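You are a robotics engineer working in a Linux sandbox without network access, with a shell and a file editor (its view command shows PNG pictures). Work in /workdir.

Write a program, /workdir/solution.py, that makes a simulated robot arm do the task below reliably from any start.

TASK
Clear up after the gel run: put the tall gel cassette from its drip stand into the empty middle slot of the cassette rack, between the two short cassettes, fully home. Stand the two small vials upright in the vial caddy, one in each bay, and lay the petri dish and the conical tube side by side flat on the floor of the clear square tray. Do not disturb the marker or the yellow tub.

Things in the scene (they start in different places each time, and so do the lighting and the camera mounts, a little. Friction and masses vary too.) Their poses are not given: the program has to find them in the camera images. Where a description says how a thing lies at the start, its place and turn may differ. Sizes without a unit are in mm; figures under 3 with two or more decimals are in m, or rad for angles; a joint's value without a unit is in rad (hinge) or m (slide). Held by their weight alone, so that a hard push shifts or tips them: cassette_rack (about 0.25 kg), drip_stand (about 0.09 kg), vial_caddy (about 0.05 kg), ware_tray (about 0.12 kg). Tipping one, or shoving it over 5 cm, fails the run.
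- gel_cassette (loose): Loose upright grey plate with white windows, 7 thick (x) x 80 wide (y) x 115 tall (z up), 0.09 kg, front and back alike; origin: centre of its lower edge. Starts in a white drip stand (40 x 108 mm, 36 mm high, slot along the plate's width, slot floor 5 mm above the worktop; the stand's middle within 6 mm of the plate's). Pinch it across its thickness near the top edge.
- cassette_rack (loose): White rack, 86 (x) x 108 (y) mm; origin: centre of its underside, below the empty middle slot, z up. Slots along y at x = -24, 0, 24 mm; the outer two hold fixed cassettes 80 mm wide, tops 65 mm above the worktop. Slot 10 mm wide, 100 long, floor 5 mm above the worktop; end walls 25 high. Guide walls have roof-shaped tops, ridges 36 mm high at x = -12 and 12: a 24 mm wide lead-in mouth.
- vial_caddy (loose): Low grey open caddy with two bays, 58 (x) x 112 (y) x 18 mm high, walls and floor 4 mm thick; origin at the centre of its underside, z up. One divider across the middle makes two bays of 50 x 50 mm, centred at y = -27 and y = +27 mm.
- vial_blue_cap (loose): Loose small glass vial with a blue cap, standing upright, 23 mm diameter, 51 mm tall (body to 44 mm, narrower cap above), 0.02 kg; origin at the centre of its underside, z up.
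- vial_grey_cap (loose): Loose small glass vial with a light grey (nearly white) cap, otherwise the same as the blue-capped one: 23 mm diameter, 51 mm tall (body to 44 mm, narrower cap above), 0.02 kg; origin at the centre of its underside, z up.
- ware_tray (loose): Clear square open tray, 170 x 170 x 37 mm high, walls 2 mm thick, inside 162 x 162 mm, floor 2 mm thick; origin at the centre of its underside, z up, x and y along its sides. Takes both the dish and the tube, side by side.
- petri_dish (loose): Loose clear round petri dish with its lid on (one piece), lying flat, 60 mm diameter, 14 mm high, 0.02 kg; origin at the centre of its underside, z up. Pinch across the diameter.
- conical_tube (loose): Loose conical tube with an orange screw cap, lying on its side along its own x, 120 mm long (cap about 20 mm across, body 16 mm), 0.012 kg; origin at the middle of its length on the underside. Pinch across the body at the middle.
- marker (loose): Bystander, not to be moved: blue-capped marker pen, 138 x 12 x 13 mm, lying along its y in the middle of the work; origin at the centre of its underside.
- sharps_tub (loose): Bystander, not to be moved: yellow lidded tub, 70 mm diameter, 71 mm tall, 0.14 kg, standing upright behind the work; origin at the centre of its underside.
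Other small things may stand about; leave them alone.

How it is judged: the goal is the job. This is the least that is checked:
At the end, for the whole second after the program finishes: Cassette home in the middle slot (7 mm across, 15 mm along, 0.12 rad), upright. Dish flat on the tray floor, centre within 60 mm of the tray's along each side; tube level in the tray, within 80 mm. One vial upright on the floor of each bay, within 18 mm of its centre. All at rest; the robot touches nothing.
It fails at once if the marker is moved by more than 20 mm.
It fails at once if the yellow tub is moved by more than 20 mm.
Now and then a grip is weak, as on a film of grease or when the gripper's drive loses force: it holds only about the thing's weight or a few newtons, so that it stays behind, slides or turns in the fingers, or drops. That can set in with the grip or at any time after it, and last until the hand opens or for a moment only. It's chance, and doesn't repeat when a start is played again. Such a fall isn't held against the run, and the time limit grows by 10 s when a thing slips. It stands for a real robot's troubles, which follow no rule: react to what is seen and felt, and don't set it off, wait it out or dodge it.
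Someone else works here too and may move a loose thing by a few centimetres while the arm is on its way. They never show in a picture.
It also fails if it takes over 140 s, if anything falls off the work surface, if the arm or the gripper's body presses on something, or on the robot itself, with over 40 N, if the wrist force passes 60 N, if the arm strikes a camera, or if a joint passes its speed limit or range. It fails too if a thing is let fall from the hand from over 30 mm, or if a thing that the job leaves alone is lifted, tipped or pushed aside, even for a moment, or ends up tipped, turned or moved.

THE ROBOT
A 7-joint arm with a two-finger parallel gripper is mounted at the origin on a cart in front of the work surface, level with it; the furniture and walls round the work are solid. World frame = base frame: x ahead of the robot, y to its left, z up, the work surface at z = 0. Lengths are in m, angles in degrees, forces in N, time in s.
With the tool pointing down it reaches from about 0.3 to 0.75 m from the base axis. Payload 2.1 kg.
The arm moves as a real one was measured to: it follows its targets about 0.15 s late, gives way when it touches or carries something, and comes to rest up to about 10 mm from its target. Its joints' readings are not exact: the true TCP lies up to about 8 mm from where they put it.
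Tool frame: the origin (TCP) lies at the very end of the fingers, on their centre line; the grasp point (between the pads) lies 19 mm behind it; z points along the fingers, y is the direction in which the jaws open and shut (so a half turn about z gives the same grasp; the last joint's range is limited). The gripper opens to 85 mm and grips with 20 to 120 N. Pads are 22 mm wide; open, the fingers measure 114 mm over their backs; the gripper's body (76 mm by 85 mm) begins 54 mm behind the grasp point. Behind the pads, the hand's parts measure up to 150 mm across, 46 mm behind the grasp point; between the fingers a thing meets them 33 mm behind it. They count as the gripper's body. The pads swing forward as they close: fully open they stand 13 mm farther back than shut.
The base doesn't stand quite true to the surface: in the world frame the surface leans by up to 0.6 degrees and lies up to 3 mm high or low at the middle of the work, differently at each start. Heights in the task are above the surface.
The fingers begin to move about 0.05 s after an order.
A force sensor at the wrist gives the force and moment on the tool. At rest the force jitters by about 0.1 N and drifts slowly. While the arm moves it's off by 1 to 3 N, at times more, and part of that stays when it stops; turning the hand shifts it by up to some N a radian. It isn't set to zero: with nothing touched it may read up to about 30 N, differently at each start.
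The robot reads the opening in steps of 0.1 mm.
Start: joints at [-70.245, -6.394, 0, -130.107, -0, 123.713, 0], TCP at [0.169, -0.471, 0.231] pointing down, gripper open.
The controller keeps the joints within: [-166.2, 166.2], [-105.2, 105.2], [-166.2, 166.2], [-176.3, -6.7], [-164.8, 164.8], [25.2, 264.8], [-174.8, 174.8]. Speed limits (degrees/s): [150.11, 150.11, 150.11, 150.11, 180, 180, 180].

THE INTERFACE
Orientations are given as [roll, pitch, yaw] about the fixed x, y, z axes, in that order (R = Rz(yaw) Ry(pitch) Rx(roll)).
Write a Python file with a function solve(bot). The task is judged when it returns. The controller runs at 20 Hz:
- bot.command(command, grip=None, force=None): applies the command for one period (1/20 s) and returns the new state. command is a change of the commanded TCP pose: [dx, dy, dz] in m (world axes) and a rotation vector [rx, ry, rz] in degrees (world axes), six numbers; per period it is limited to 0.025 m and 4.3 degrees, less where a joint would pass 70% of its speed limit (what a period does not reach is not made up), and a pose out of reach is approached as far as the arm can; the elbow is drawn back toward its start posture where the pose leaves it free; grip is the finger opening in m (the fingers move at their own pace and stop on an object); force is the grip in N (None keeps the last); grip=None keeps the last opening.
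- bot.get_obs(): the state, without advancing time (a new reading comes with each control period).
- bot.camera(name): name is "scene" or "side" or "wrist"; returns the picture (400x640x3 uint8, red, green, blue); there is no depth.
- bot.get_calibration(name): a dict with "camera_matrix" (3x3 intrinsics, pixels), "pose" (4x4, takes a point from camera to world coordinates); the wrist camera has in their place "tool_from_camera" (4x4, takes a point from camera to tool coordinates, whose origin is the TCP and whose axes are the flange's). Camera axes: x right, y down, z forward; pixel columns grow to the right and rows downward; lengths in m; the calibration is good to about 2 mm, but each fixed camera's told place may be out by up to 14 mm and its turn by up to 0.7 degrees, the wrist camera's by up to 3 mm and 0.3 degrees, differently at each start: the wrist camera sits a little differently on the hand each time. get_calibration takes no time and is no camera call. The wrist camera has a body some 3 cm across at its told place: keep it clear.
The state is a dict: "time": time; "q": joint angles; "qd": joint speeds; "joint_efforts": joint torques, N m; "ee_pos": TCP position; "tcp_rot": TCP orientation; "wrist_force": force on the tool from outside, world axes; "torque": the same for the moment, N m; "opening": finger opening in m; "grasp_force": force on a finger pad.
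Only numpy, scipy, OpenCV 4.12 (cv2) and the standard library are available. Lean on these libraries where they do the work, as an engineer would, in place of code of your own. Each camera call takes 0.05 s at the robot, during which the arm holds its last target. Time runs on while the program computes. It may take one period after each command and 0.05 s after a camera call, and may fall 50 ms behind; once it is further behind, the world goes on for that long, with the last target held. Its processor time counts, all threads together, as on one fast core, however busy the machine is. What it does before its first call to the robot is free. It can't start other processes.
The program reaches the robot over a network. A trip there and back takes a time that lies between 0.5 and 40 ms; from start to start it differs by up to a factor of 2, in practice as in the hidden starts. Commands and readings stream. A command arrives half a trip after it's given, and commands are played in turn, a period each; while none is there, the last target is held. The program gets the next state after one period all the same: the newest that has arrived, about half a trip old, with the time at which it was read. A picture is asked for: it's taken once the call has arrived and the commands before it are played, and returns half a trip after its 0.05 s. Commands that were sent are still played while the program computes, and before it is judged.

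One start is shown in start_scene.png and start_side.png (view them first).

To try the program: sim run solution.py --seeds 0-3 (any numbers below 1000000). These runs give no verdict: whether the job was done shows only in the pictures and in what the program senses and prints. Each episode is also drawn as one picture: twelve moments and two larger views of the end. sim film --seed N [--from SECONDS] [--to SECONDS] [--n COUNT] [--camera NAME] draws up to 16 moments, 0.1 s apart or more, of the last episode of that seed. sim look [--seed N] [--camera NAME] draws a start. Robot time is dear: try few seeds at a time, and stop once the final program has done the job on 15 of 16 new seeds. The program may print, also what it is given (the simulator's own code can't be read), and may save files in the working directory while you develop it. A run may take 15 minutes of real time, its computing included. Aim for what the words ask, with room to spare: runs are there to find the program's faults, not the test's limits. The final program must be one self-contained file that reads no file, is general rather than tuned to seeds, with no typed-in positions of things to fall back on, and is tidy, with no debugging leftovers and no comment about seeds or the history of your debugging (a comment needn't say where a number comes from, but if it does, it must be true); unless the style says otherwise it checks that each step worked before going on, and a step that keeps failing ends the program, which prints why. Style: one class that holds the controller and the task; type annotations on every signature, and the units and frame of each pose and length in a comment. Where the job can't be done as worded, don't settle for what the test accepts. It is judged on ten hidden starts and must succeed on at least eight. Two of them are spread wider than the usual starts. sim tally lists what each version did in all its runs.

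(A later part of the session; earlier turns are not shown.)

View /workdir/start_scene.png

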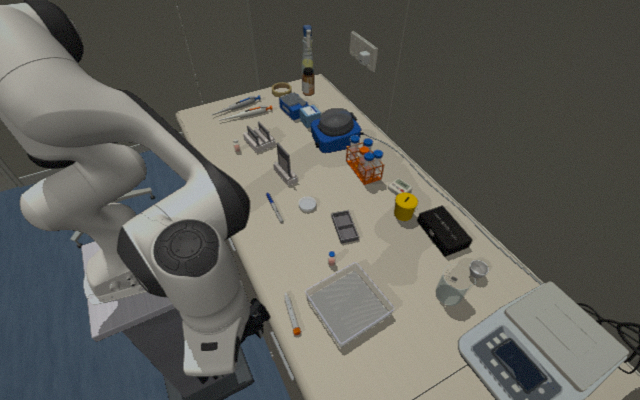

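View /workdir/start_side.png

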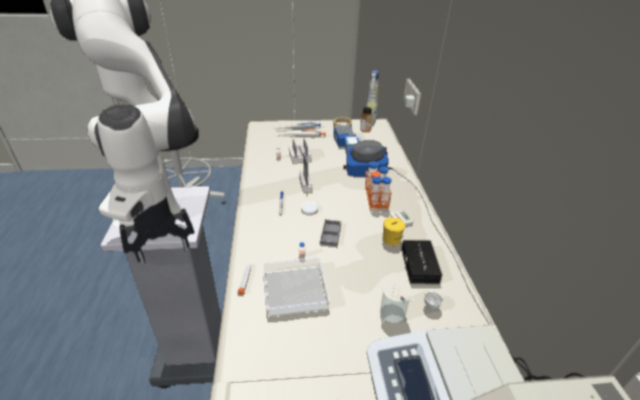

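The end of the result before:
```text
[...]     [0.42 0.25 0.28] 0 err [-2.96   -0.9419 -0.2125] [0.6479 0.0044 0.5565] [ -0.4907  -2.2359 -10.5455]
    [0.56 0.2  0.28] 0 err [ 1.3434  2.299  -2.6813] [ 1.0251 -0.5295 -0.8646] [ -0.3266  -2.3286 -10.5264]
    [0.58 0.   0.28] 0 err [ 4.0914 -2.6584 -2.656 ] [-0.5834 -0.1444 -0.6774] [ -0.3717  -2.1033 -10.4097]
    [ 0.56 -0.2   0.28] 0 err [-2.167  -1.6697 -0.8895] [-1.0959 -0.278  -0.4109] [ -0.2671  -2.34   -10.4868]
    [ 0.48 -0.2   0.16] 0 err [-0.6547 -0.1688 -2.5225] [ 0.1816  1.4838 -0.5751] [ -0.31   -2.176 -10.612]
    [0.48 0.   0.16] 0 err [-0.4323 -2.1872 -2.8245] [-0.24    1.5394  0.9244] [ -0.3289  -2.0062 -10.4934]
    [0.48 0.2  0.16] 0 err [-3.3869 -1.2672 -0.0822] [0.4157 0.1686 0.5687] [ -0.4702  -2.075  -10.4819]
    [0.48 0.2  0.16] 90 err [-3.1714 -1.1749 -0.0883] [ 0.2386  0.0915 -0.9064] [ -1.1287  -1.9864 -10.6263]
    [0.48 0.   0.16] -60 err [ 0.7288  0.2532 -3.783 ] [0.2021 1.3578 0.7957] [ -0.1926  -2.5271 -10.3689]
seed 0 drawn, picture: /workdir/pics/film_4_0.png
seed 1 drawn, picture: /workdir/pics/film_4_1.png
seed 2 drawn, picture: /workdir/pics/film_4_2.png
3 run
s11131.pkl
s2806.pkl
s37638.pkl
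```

```bash
cd /workdir; mv data/s37638.pkl data/a0.pkl; ls -l --time-style=full-iso data; python3 -c "
import cv2,numpy as np,pickle,glob
for f in glob.glob('data/*.pkl'):
    d=pickle.load(open(f,'rb'));I=[s[0] for s in d['shots']]+[d['ex']['scene']]
    print(f,d['log'][0][2]['wrist_force'],d['cal']['wrist'])
    cv2.imwrite(f[:-4]+'.png',np.vstack([np.hstack(I[i:i+3]) for i in (0,3,6,9)])[...,::-1])
"
```

View /workdir/data/a0.png

View /workdir/data/s2806.png

View /workdir/data/s11131.png

```text
total 30108
-rw-r--r-- 1 agent agent 10274650 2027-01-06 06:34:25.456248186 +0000 a0.pkl
-rw-r--r-- 1 agent agent 10274650 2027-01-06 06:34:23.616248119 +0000 s11131.pkl
-rw-r--r-- 1 agent agent 10274650 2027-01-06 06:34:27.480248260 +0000 s2806.pkl
data/s11131.pkl [ 1.05368945 -6.88318927 -3.12060341] {'camera_matrix': array([[314.94257537,   0.        , 314.93592867],
       [  0.        , 314.94257537, 202.28835081],
       [  0.        ,   0.        ,   1.        ]]), 'tool_from_camera': array([[-4.89495361e-04,  9.63507964e-01,  2.67679219e-01,
        -6.79869713e-02],
       [-9.99999842e-01, -3.98025792e-04, -3.95974942e-04,
        -1.83023751e-03],
       [-2.74981777e-04, -2.67679370e-01,  9.63508007e-01,
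        -1.43702439e-01],
       [ 0.00000000e+00,  0.00000000e+00,  0.00000000e+00,
         1.00000000e+00]])}
data/a0.pkl [  3.80457805   7.32574191 -12.25015668] {'camera_matrix': array([[314.94257537,   0.        , 314.93592867],
       [  0.        , 314.94257537, 202.28835081],
       [  0.        ,   0.        ,   1.        ]]), 'tool_from_camera': array([[-4.89495361e-04,  9.63507964e-01,  2.67679219e-01,
        -6.79873010e-02],
       [-9.99999842e-01, -3.98025792e-04, -3.95974942e-04,
        -1.82690936e-03],
       [-2.74981777e-04, -2.67679370e-01,  9.63508007e-01,
        -1.43701928e-01],
       [ 0.00000000e+00,  0.00000000e+00,  0.00000000e+00,
         1.00000000e+00]])}
data/s2806.pkl [ -0.24407226  -2.66443207 -10.53522112] {'camera_matrix': array([[314.94257537,   0.        , 314.93592867],
       [  0.        , 314.94257537, 202.28835081],
       [  0.        ,   0.        ,   1.        ]]), 'tool_from_camera': array([[-4.89495361e-04,  9.63507964e-01,  2.67679219e-01,
        -6.79879797e-02],
       [-9.99999842e-01, -3.98025792e-04, -3.95974942e-04,
        -1.83350824e-03],
       [-2.74981777e-04, -2.67679370e-01,  9.63508007e-01,
        -1.43702722e-01],
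       [ 0.00000000e+00,  0.00000000e+00,  0.00000000e+00,
         1.00000000e+00]])}
```

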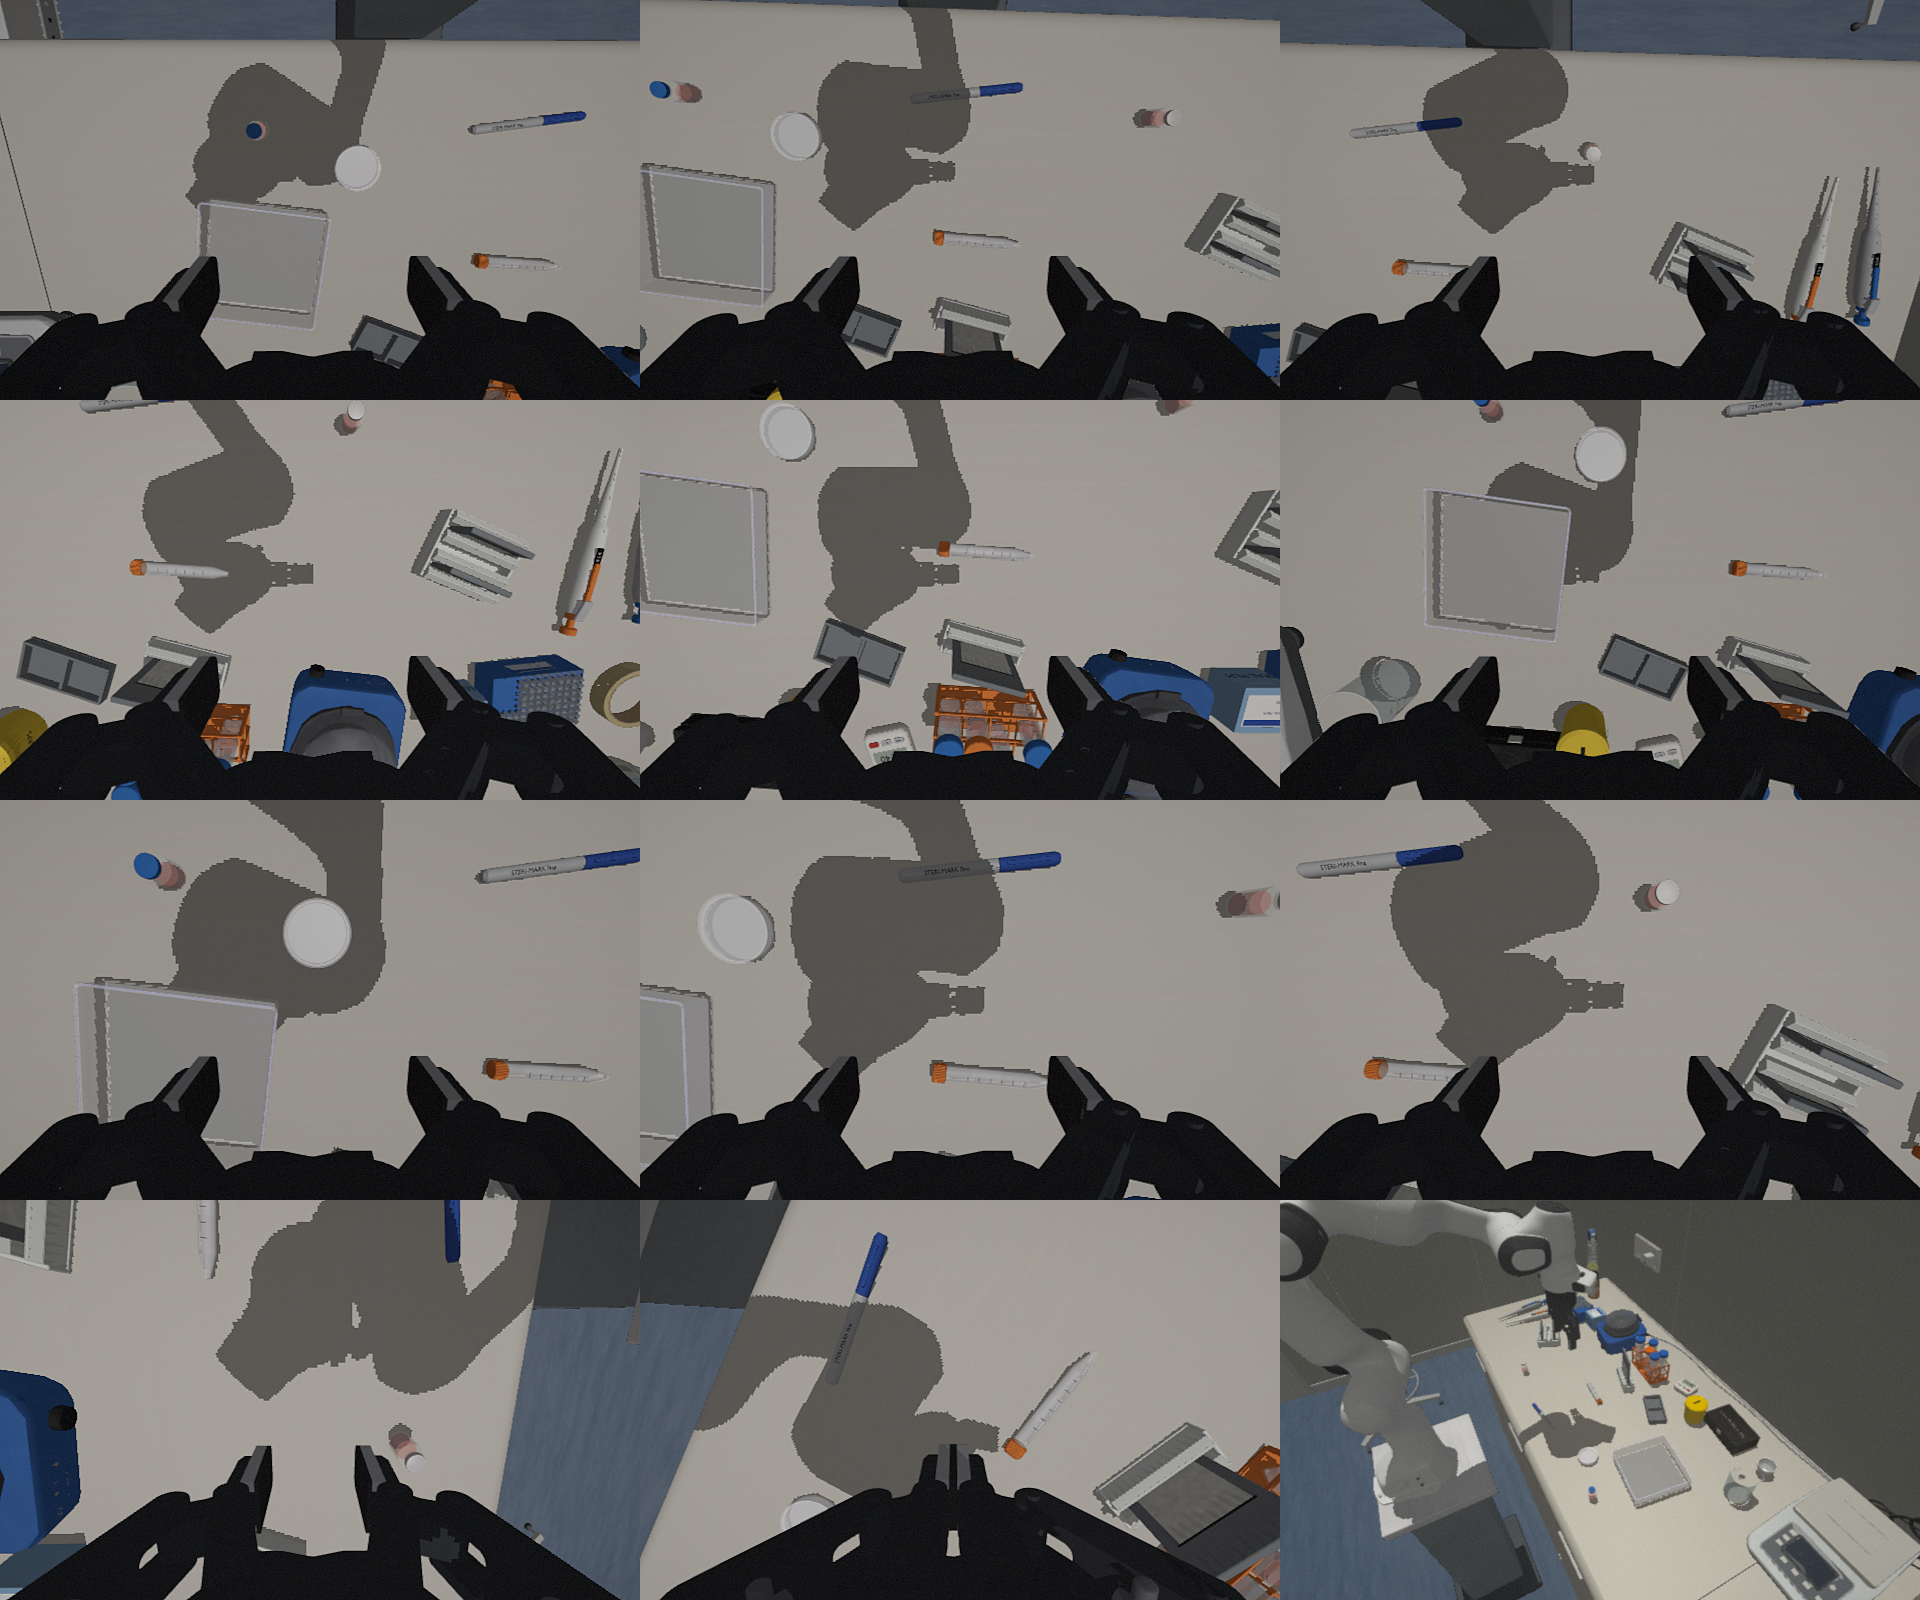

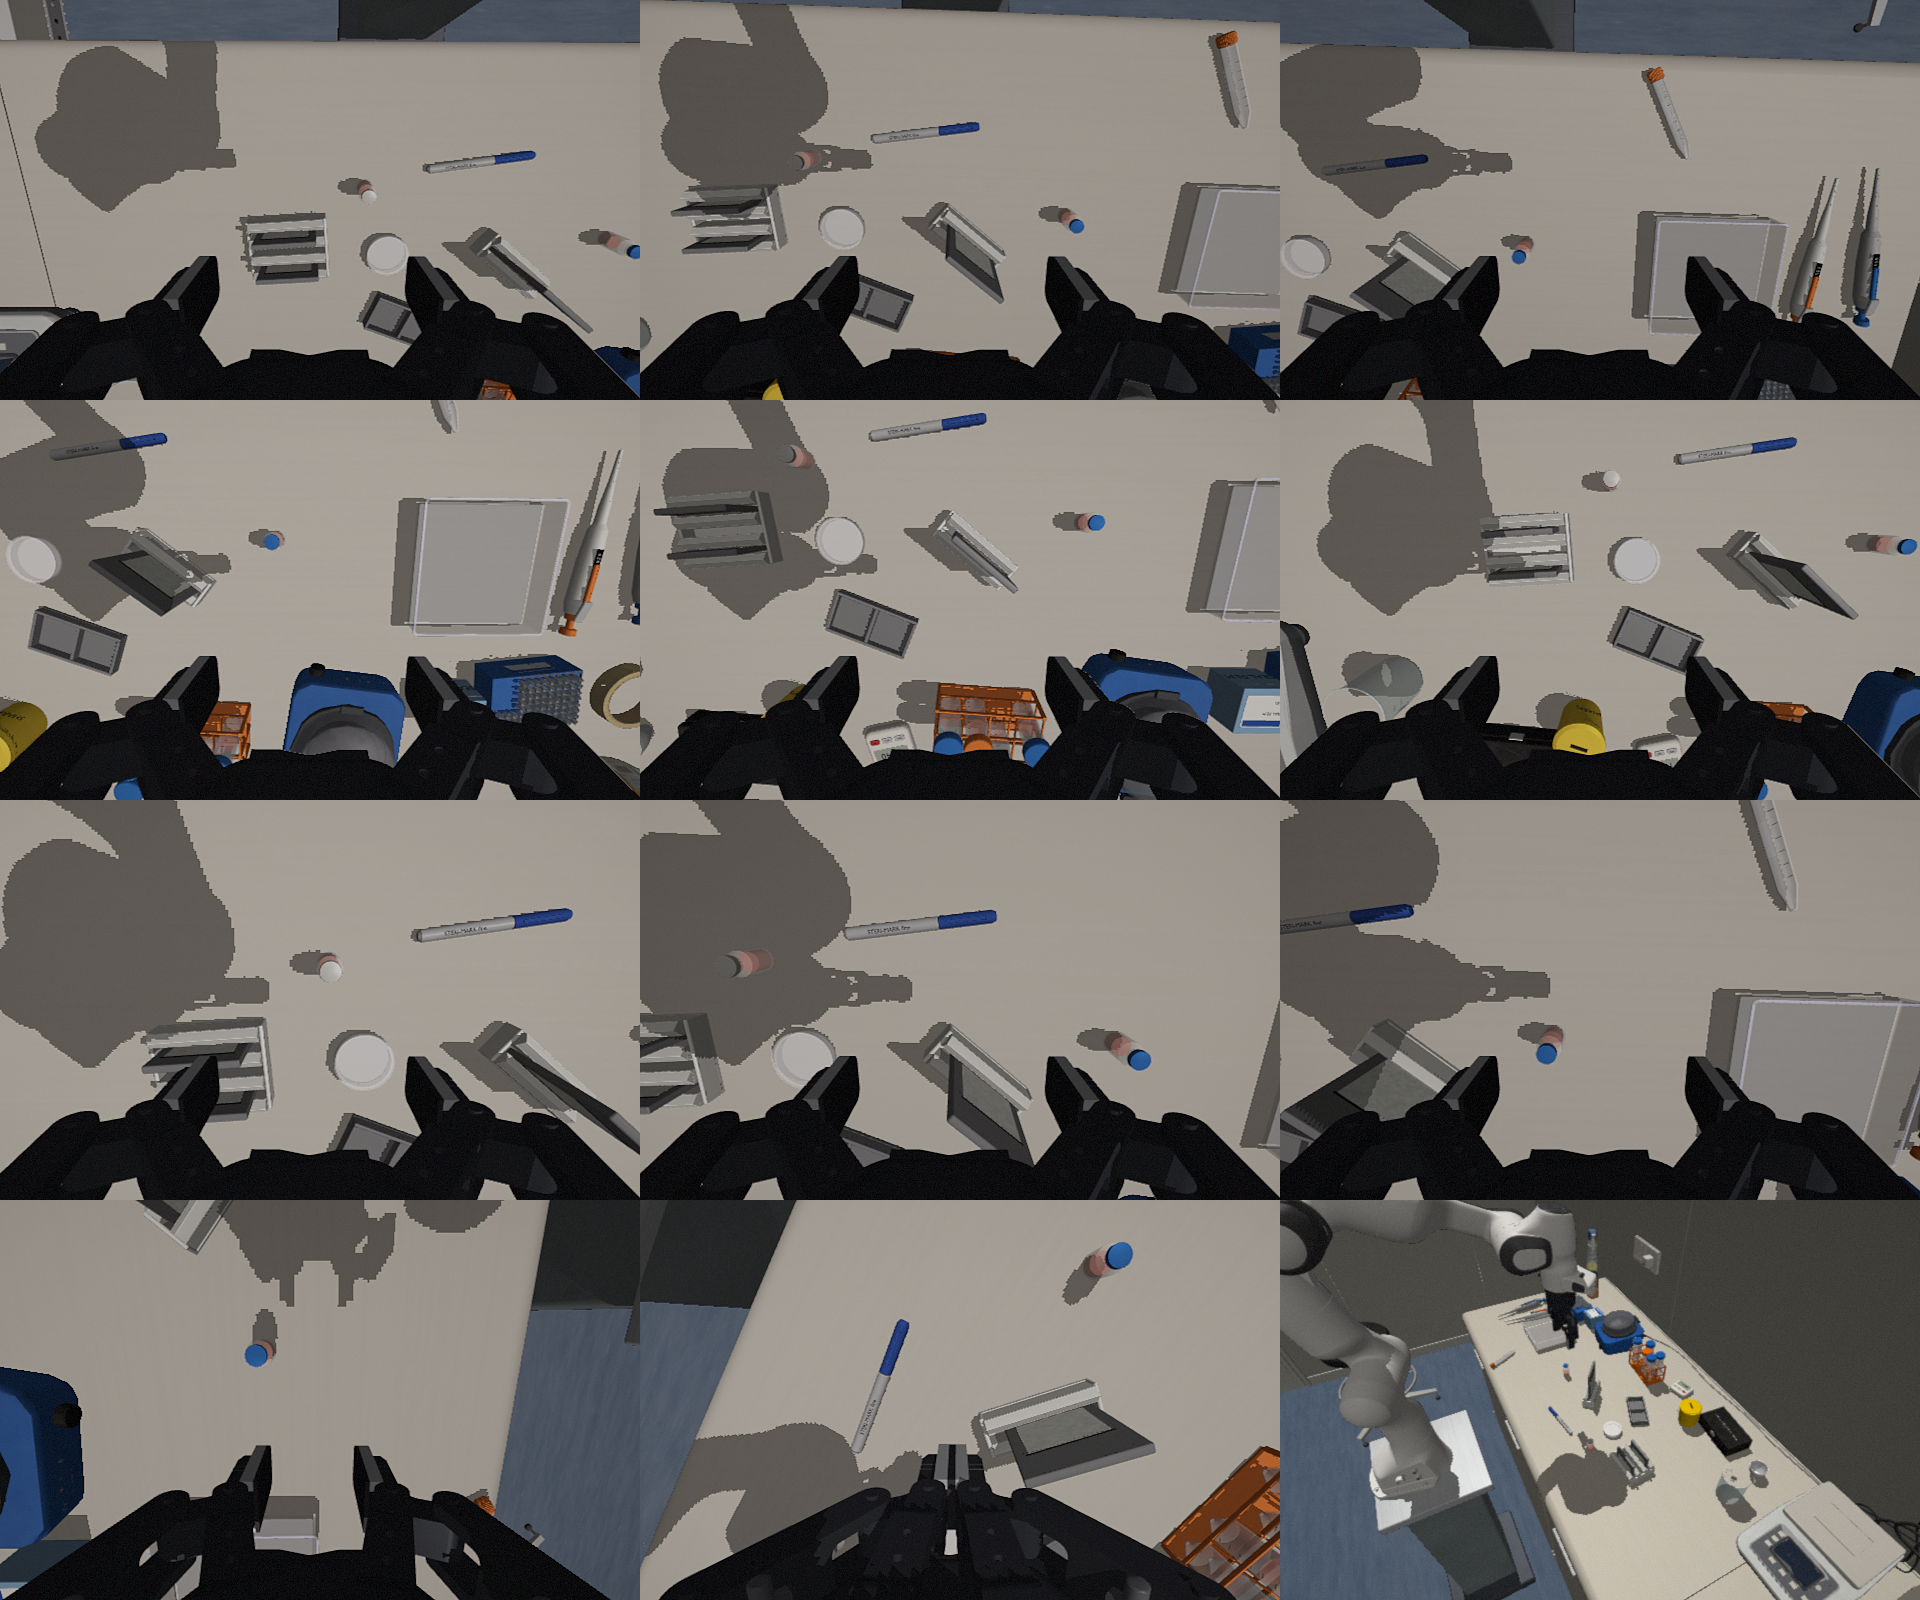

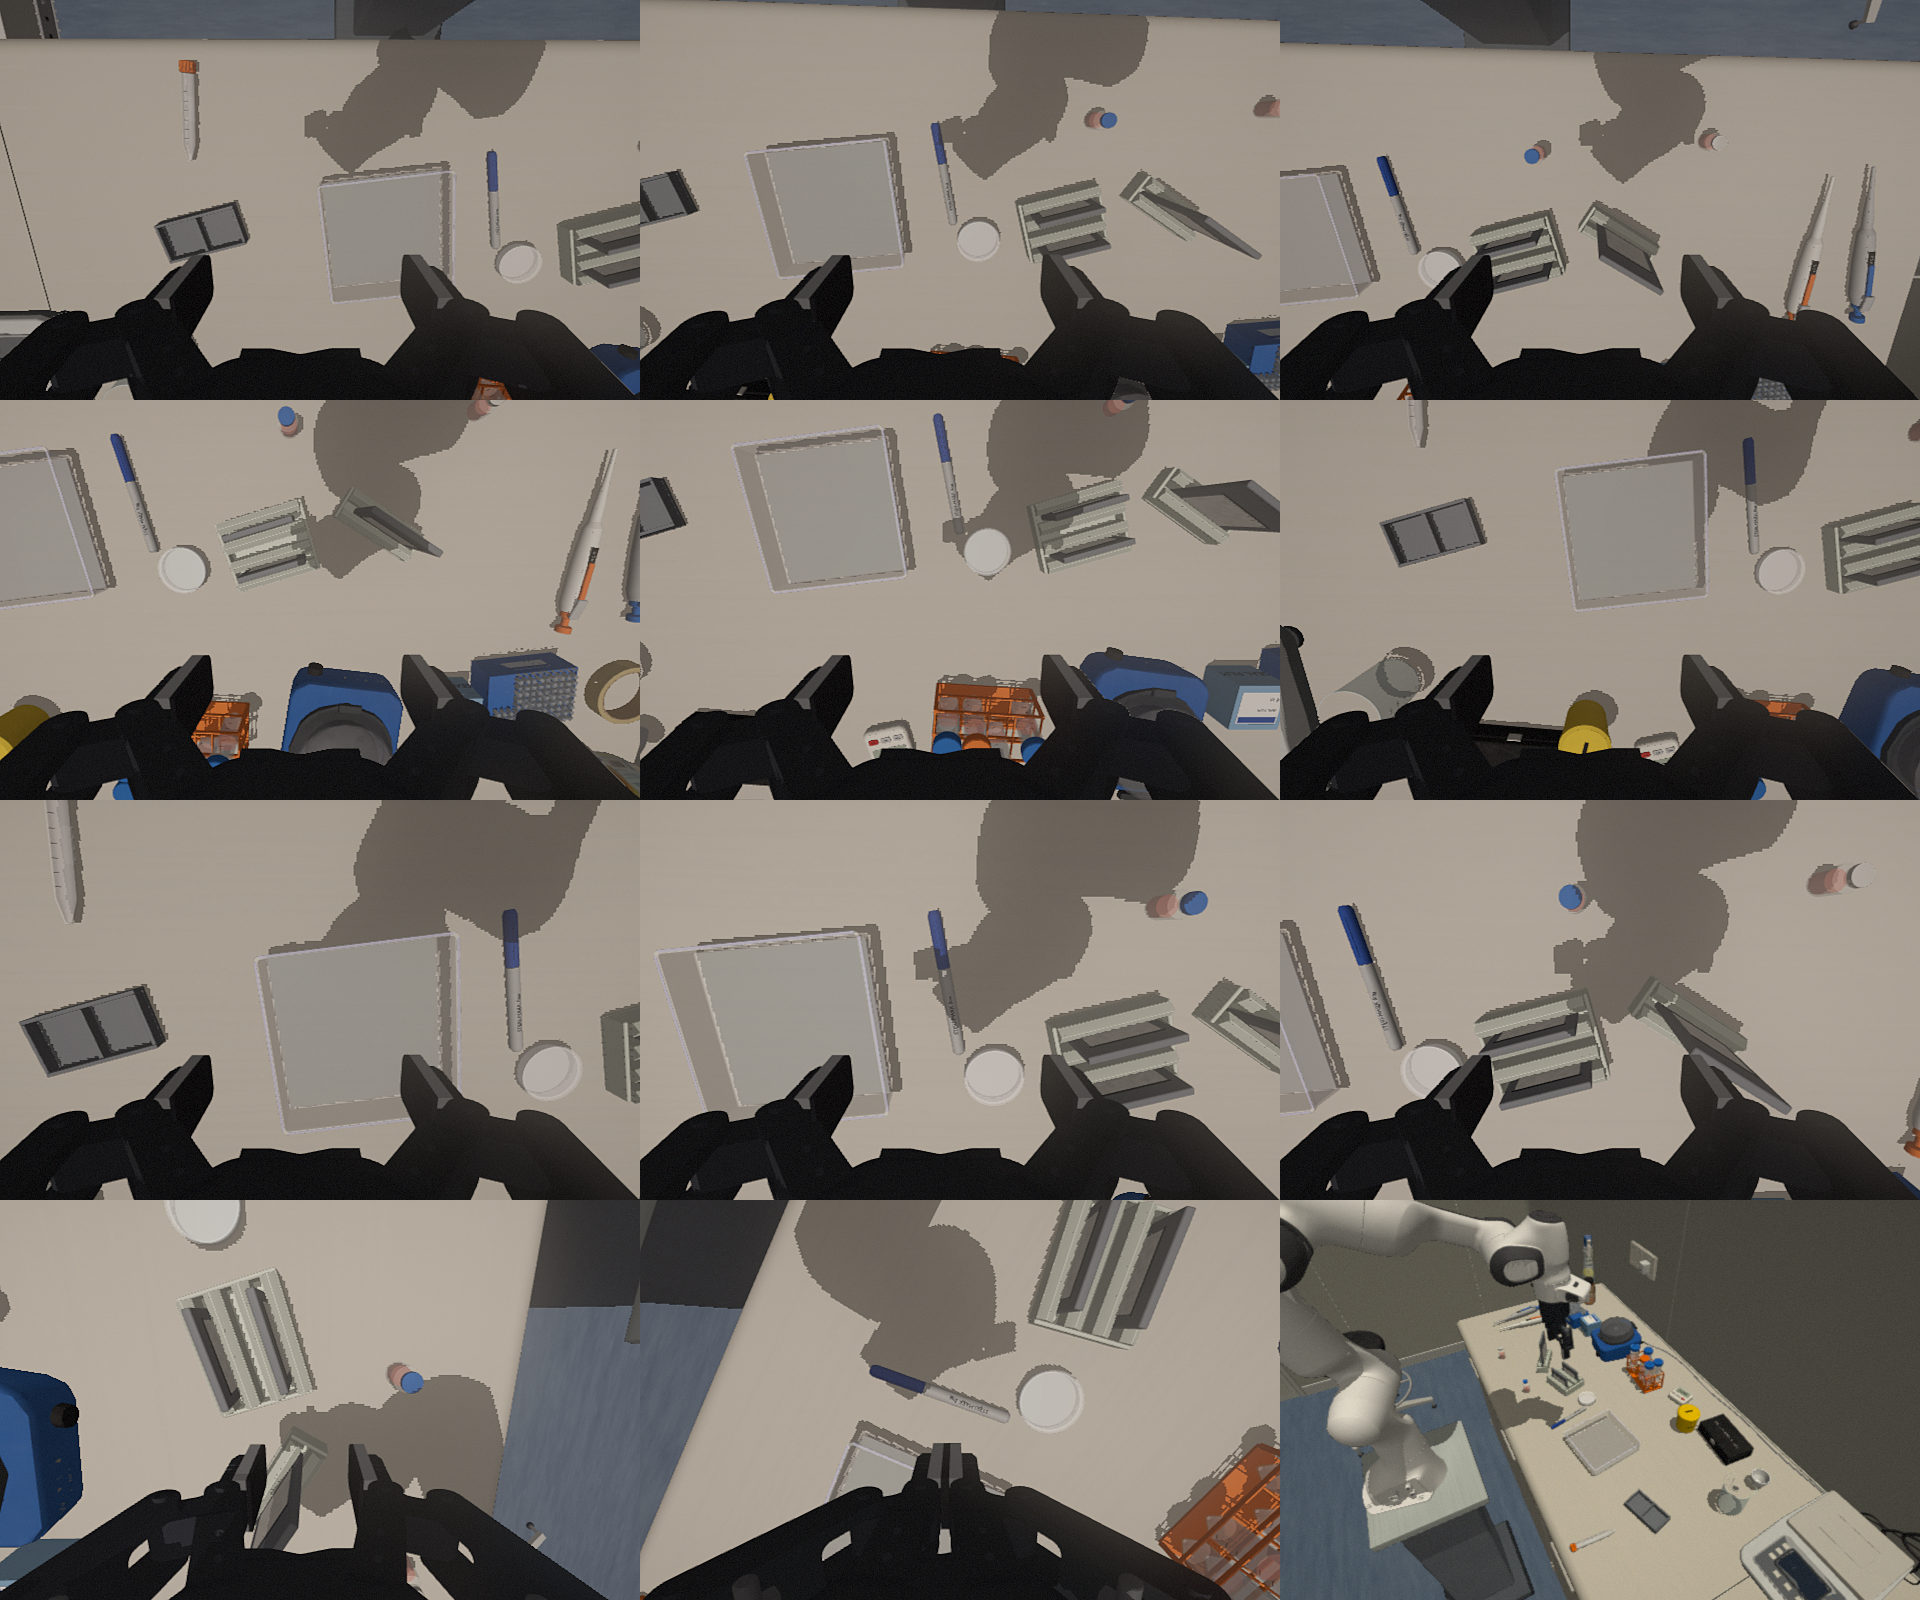

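```bash
cd /workdir; mv data/s11131.pkl data/a1.pkl; mv data/s2806.pkl data/a2.pkl; rm data/*.png; python3 -c "
import cv2,numpy as np,pickle,glob
D=[pickle.load(open(f'data/a{i}.pkl','rb')) for i in range(3)]
def c(s,k,x,y,r=80): return cv2.resize(np.pad(D[s]['shots'][k][0],((99,99),(99,99),(0,0)))[y-r+99:y+r+99,x-r+99:x+r+99],(480,480),interpolation=cv2.INTER_CUBIC)
I=[c(1,9,250,145),c(0,3,475,155),c(2,5,250,150),c(1,7,470,245),c(2,10,430,225,100),c(2,4,330,150,60),c(1,6,95,230),c(2,4,230,220,60),c(1,8,560,80,50),c(2,10,460,70,50),c(0,7,95,130,50),c(0,7,350,270,70),c(0,6,180,260,120),c(1,7,140,220,130),c(0,10,310,280,50),c(1,10,305,280,50)]
cv2.imwrite('m.png',np.vstack([np.hstack(I[i:i+4]) for i in (0,4,8,12)])[...,::-1])
from scipy.spatial.transform import Rotation as Ro
np.set_printoptions(precision=2,suppress=True,linewidth=200)
for p,q,s in D[0]['log'][35:100]: print('%.3f'%s['time'],p*1e3,(s['ee_pos']-p)*1e3,(Ro.from_euler('xyz',s['tcp_rot'],degrees=True)*Ro.from_quat(q).inv()).as_rotvec(degrees=True),s['wrist_force'],np.abs(s['qd']).max().round(2))
"
```

View /workdir/m.png

```text
1.800 [ 420. -250.  280.] [-1.65 -1.79 -0.34] [-1.62 -0.77 -1.87] [  1.64   7.08 -12.34] 7.73
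1.850 [ 420. -250.  280.] [-0.43 -1.18 -0.69] [-1.54 -0.73 -1.41] [  2.02   6.65 -12.47] 5.83
1.900 [ 420. -250.  280.] [ 0.06 -1.23 -1.11] [-1.47 -0.68 -1.13] [  1.82   6.54 -12.45] 4.5
1.950 [ 420. -250.  280.] [ 0.06 -1.66 -1.46] [-1.4  -0.64 -0.98] [  1.88   6.39 -12.57] 3.57
2.000 [ 420. -250.  280.] [-0.12 -2.17 -1.68] [-1.34 -0.63 -0.89] [  1.5    6.19 -12.41] 3.55
2.050 [ 420. -250.  280.] [-0.32 -2.55 -1.71] [-1.29 -0.63 -0.84] [  1.6    6.23 -12.52] 4.02
2.100 [ 420. -250.  280.] [-0.47 -2.74 -1.62] [-1.25 -0.64 -0.81] [  1.27   6.24 -12.39] 3.87
2.150 [ 420. -250.  280.] [-0.42 -2.64 -1.47] [-1.22 -0.66 -0.78] [  1.27   6.41 -12.65] 4.1
2.200 [ 420. -250.  280.] [-0.33 -2.44 -1.38] [-1.18 -0.68 -0.77] [  1.19   6.29 -12.42] 4.32
2.250 [ 420. -250.  280.] [-0.16 -2.12 -1.3 ] [-1.15 -0.7  -0.73] [  1.4    6.41 -12.34] 4.28
2.300 [ 420. -250.  280.] [-0.03 -1.84 -1.27] [-1.12 -0.72 -0.69] [  1.29   6.6  -12.32] 4.16
2.350 [ 420. -250.  280.] [ 0.07 -1.64 -1.2 ] [-1.08 -0.74 -0.67] [  1.39   6.36 -12.42] 4.02
2.400 [ 420. -250.  280.] [ 0.14 -1.48 -1.14] [-1.06 -0.77 -0.66] [  1.34   6.4  -12.53] 3.86
2.508 [ 420.17 -248.92  280.  ] [ 0.03 -2.41 -1.01] [-0.99 -0.81 -0.65] [  1.22   6.26 -12.54] 3.38
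2.558 [ 420.67 -245.79  280.  ] [-0.46 -5.5  -0.96] [-0.96 -0.83 -0.65] [  1.31   6.22 -12.34] 2.6
2.608 [ 421.47 -240.78  280.  ] [ -1.2  -10.29  -0.93] [-0.94 -0.84 -0.62] [  1.22   5.88 -12.51] 3.03
2.658 [ 422.55 -234.07  280.  ] [ -2.01 -16.09  -1.03] [-0.9  -0.8  -0.52] [  1.11   5.58 -12.38] 4.36
2.708 [ 423.87 -225.82  280.  ] [ -2.58 -22.24  -1.16] [-0.85 -0.73 -0.27] [  0.81   5.65 -12.73] 6.86
2.758 [ 425.41 -216.2   280.  ] [ -2.78 -28.28  -1.35] [-0.78 -0.62  0.14] [  1.43   5.91 -12.9 ] 10.85
2.808 [ 427.14 -205.39  280.  ] [ -2.52 -33.85  -1.64] [-0.68 -0.48  0.49] [  1.11   5.08 -12.45] 15.02
2.858 [ 429.03 -193.56  280.  ] [ -1.77 -38.69  -2.17] [-0.57 -0.3   0.76] [  1.07   4.54 -11.95] 17.2
2.908 [ 431.06 -180.87  280.  ] [ -0.62 -42.42  -2.92] [-0.45 -0.13  0.97] [  1.67   4.54 -12.51] 18.64
2.958 [ 433.2 -167.5  280. ] [  0.63 -44.86  -3.7 ] [-0.32  0.02  1.15] [  1.2    5.17 -11.87] 22.05
3.008 [ 435.42 -153.62  280.  ] [  1.65 -46.29  -4.31] [-0.22  0.14  1.3 ] [  0.4    4.05 -12.29] 24.78
3.058 [ 437.7  -139.39  280.  ] [  2.4  -46.84  -4.57] [-0.16  0.24  1.43] [  1.87   5.67 -11.5 ] 26.83
3.108 [ 440. -125.  280.] [  2.77 -46.81  -4.5 ] [-0.14  0.29  1.54] [  2.51   6.74 -12.57] 28.46
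3.158 [ 442.3  -110.61  280.  ] [  2.84 -46.33  -4.13] [-0.17  0.31  1.63] [  1.16   5.9  -12.94] 29.47
3.208 [444.58 -96.38 280.  ] [  2.68 -45.51  -3.57] [-0.21  0.29  1.69] [  1.15   5.39 -12.23] 30.29
3.258 [446.8 -82.5 280. ] [  2.32 -44.35  -3.03] [-0.27  0.24  1.74] [  2.16   6.33 -12.  ] 30.69
3.308 [448.94 -69.13 280.  ] [  1.95 -42.84  -2.54] [-0.34  0.18  1.77] [  2.34   5.39 -12.32] 30.93
3.358 [450.97 -56.44 280.  ] [  1.56 -40.96  -2.22] [-0.41  0.12  1.78] [  1.42   5.49 -12.61] 30.87
3.408 [452.86 -44.61 280.  ] [  1.22 -38.62  -1.98] [-0.47  0.07  1.79] [  0.66   6.13 -11.75] 30.37
3.458 [454.59 -33.8  280.  ] [  0.94 -35.9   -1.91] [-0.52  0.04  1.79] [  1.51   6.72 -12.07] 29.65
3.508 [456.13 -24.18 280.  ] [  0.84 -32.78  -1.9 ] [-0.55  0.01  1.77] [  1.99   7.04 -13.01] 28.45
3.558 [457.45 -15.93 280.  ] [  0.83 -29.21  -1.97] [-0.59  0.    1.75] [  2.23   5.71 -12.5 ] 26.84
3.608 [458.53  -9.22 280.  ] [  0.67 -25.17  -2.33] [-0.61  0.03  1.72] [  1.45   7.36 -13.66] 24.61
3.658 [459.33  -4.21 280.  ] [  0.46 -20.84  -2.63] [-0.65  0.05  1.67] [  0.97   6.74 -12.76] 21.94
3.708 [459.83  -1.08 280.  ] [  0.3  -16.05  -2.86] [-0.7   0.07  1.61] [  1.49   6.46 -12.33] 19.1
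3.758 [460.   0. 280.] [  0.31 -10.77  -2.93] [-0.74  0.07  1.54] [  1.75   7.07 -12.1 ] 15.39
3.808 [460.   0. 280.] [ 0.38 -6.01 -2.99] [-0.75  0.07  1.46] [  1.65   6.95 -12.48] 11.48
3.858 [460.   0. 280.] [ 0.4  -2.93 -3.01] [-0.75  0.06  1.37] [  1.52   7.09 -12.31] 7.49
3.908 [460.   0. 280.] [ 0.43 -1.37 -2.95] [-0.75  0.05  1.29] [  1.59   7.02 -12.61] 4.06
3.958 [460.   0. 280.] [ 0.44 -1.11 -2.87] [-0.72  0.04  1.18] [  1.35   6.8  -12.35] 3.47
4.008 [460.   0. 280.] [ 0.43 -1.52 -2.73] [-0.65  0.03  1.09] [  1.36   6.66 -12.34] 5.53
4.058 [460.   0. 280.] [ 0.5  -2.32 -2.41] [-0.57 -0.01  0.98] [  1.42   6.14 -12.07] 6.68
4.108 [460.   0. 280.] [ 0.51 -2.88 -2.16] [-0.48 -0.05  0.9 ] [  1.51   6.07 -12.25] 7.14
4.158 [460.   0. 280.] [ 0.55 -3.12 -1.89] [-0.39 -0.08  0.85] [  1.45   5.67 -12.36] 6.84
4.208 [460.   0. 280.] [ 0.61 -2.97 -1.58] [-0.3  -0.12  0.82] [  1.55   6.06 -12.23] 6.79
4.258 [460.   0. 280.] [ 0.62 -2.57 -1.34] [-0.21 -0.15  0.8 ] [  1.57   5.96 -12.18] 6.99
4.308 [460.   0. 280.] [ 0.66 -1.99 -1.11] [-0.13 -0.18  0.79] [  1.5    6.27 -12.59] 7.06
4.358 [460.   0. 280.] [ 0.67 -1.39 -0.89] [-0.05 -0.21  0.78] [  1.33   6.26 -12.64] 6.9
4.408 [460.   0. 280.] [ 0.7  -0.91 -0.67] [ 0.04 -0.24  0.76] [  1.21   6.51 -12.41] 6.64
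4.458 [460.   0. 280.] [ 0.72 -0.56 -0.46] [ 0.12 -0.26  0.74] [  1.55   6.36 -12.57] 6.37
4.692 [459.83   1.08 280.  ] [ 0.98 -0.8   0.32] [ 0.42 -0.36  0.66] [  1.27   6.06 -12.36] 1.85
4.742 [459.33   4.21 280.  ] [ 1.49 -3.85  0.36] [ 0.44 -0.37  0.66] [  1.35   6.01 -12.3 ] 1.43
4.792 [458.53   9.22 280.  ] [ 2.29 -8.56  0.4 ] [ 0.45 -0.37  0.65] [  1.28   5.66 -12.45] 2.8
4.842 [457.45  15.93 280.  ] [  3.34 -14.21   0.46] [ 0.47 -0.38  0.65] [  1.38   5.24 -12.31] 5.28
4.892 [456.13  24.18 280.  ] [  4.58 -20.03   0.37] [ 0.49 -0.37  0.67] [  1.56   4.81 -12.03] 8.22
4.942 [454.59  33.8  280.  ] [  5.84 -25.34   0.09] [ 0.49 -0.33  0.71] [  2.02   5.03 -11.75] 13.17
4.992 [452.86  44.61 280.  ] [  7.15 -29.98  -0.24] [ 0.5  -0.28  0.78] [  2.31   4.96 -12.09] 17.78
5.042 [450.97  56.44 280.  ] [  8.41 -33.8   -0.65] [ 0.49 -0.22  0.88] [  1.41   4.63 -12.71] 20.43
5.092 [448.94  69.13 280.  ] [  9.59 -36.83  -1.1 ] [ 0.44 -0.16  0.99] [  1.11   5.21 -13.19] 23.81
5.142 [446.8  82.5 280. ] [ 10.61 -39.06  -1.56] [ 0.34 -0.1   1.12] [  0.03   4.68 -14.2 ] 27.0
5.192 [444.58  96.38 280.  ] [ 11.46 -40.71  -1.91] [ 0.21 -0.07  1.25] [  1.31   4.21 -12.74] 29.68
5.242 [442.3  110.61 280.  ] [ 11.87 -41.82  -2.35] [ 0.04 -0.03  1.38] [  2.13   4.62 -11.88] 31.72
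```

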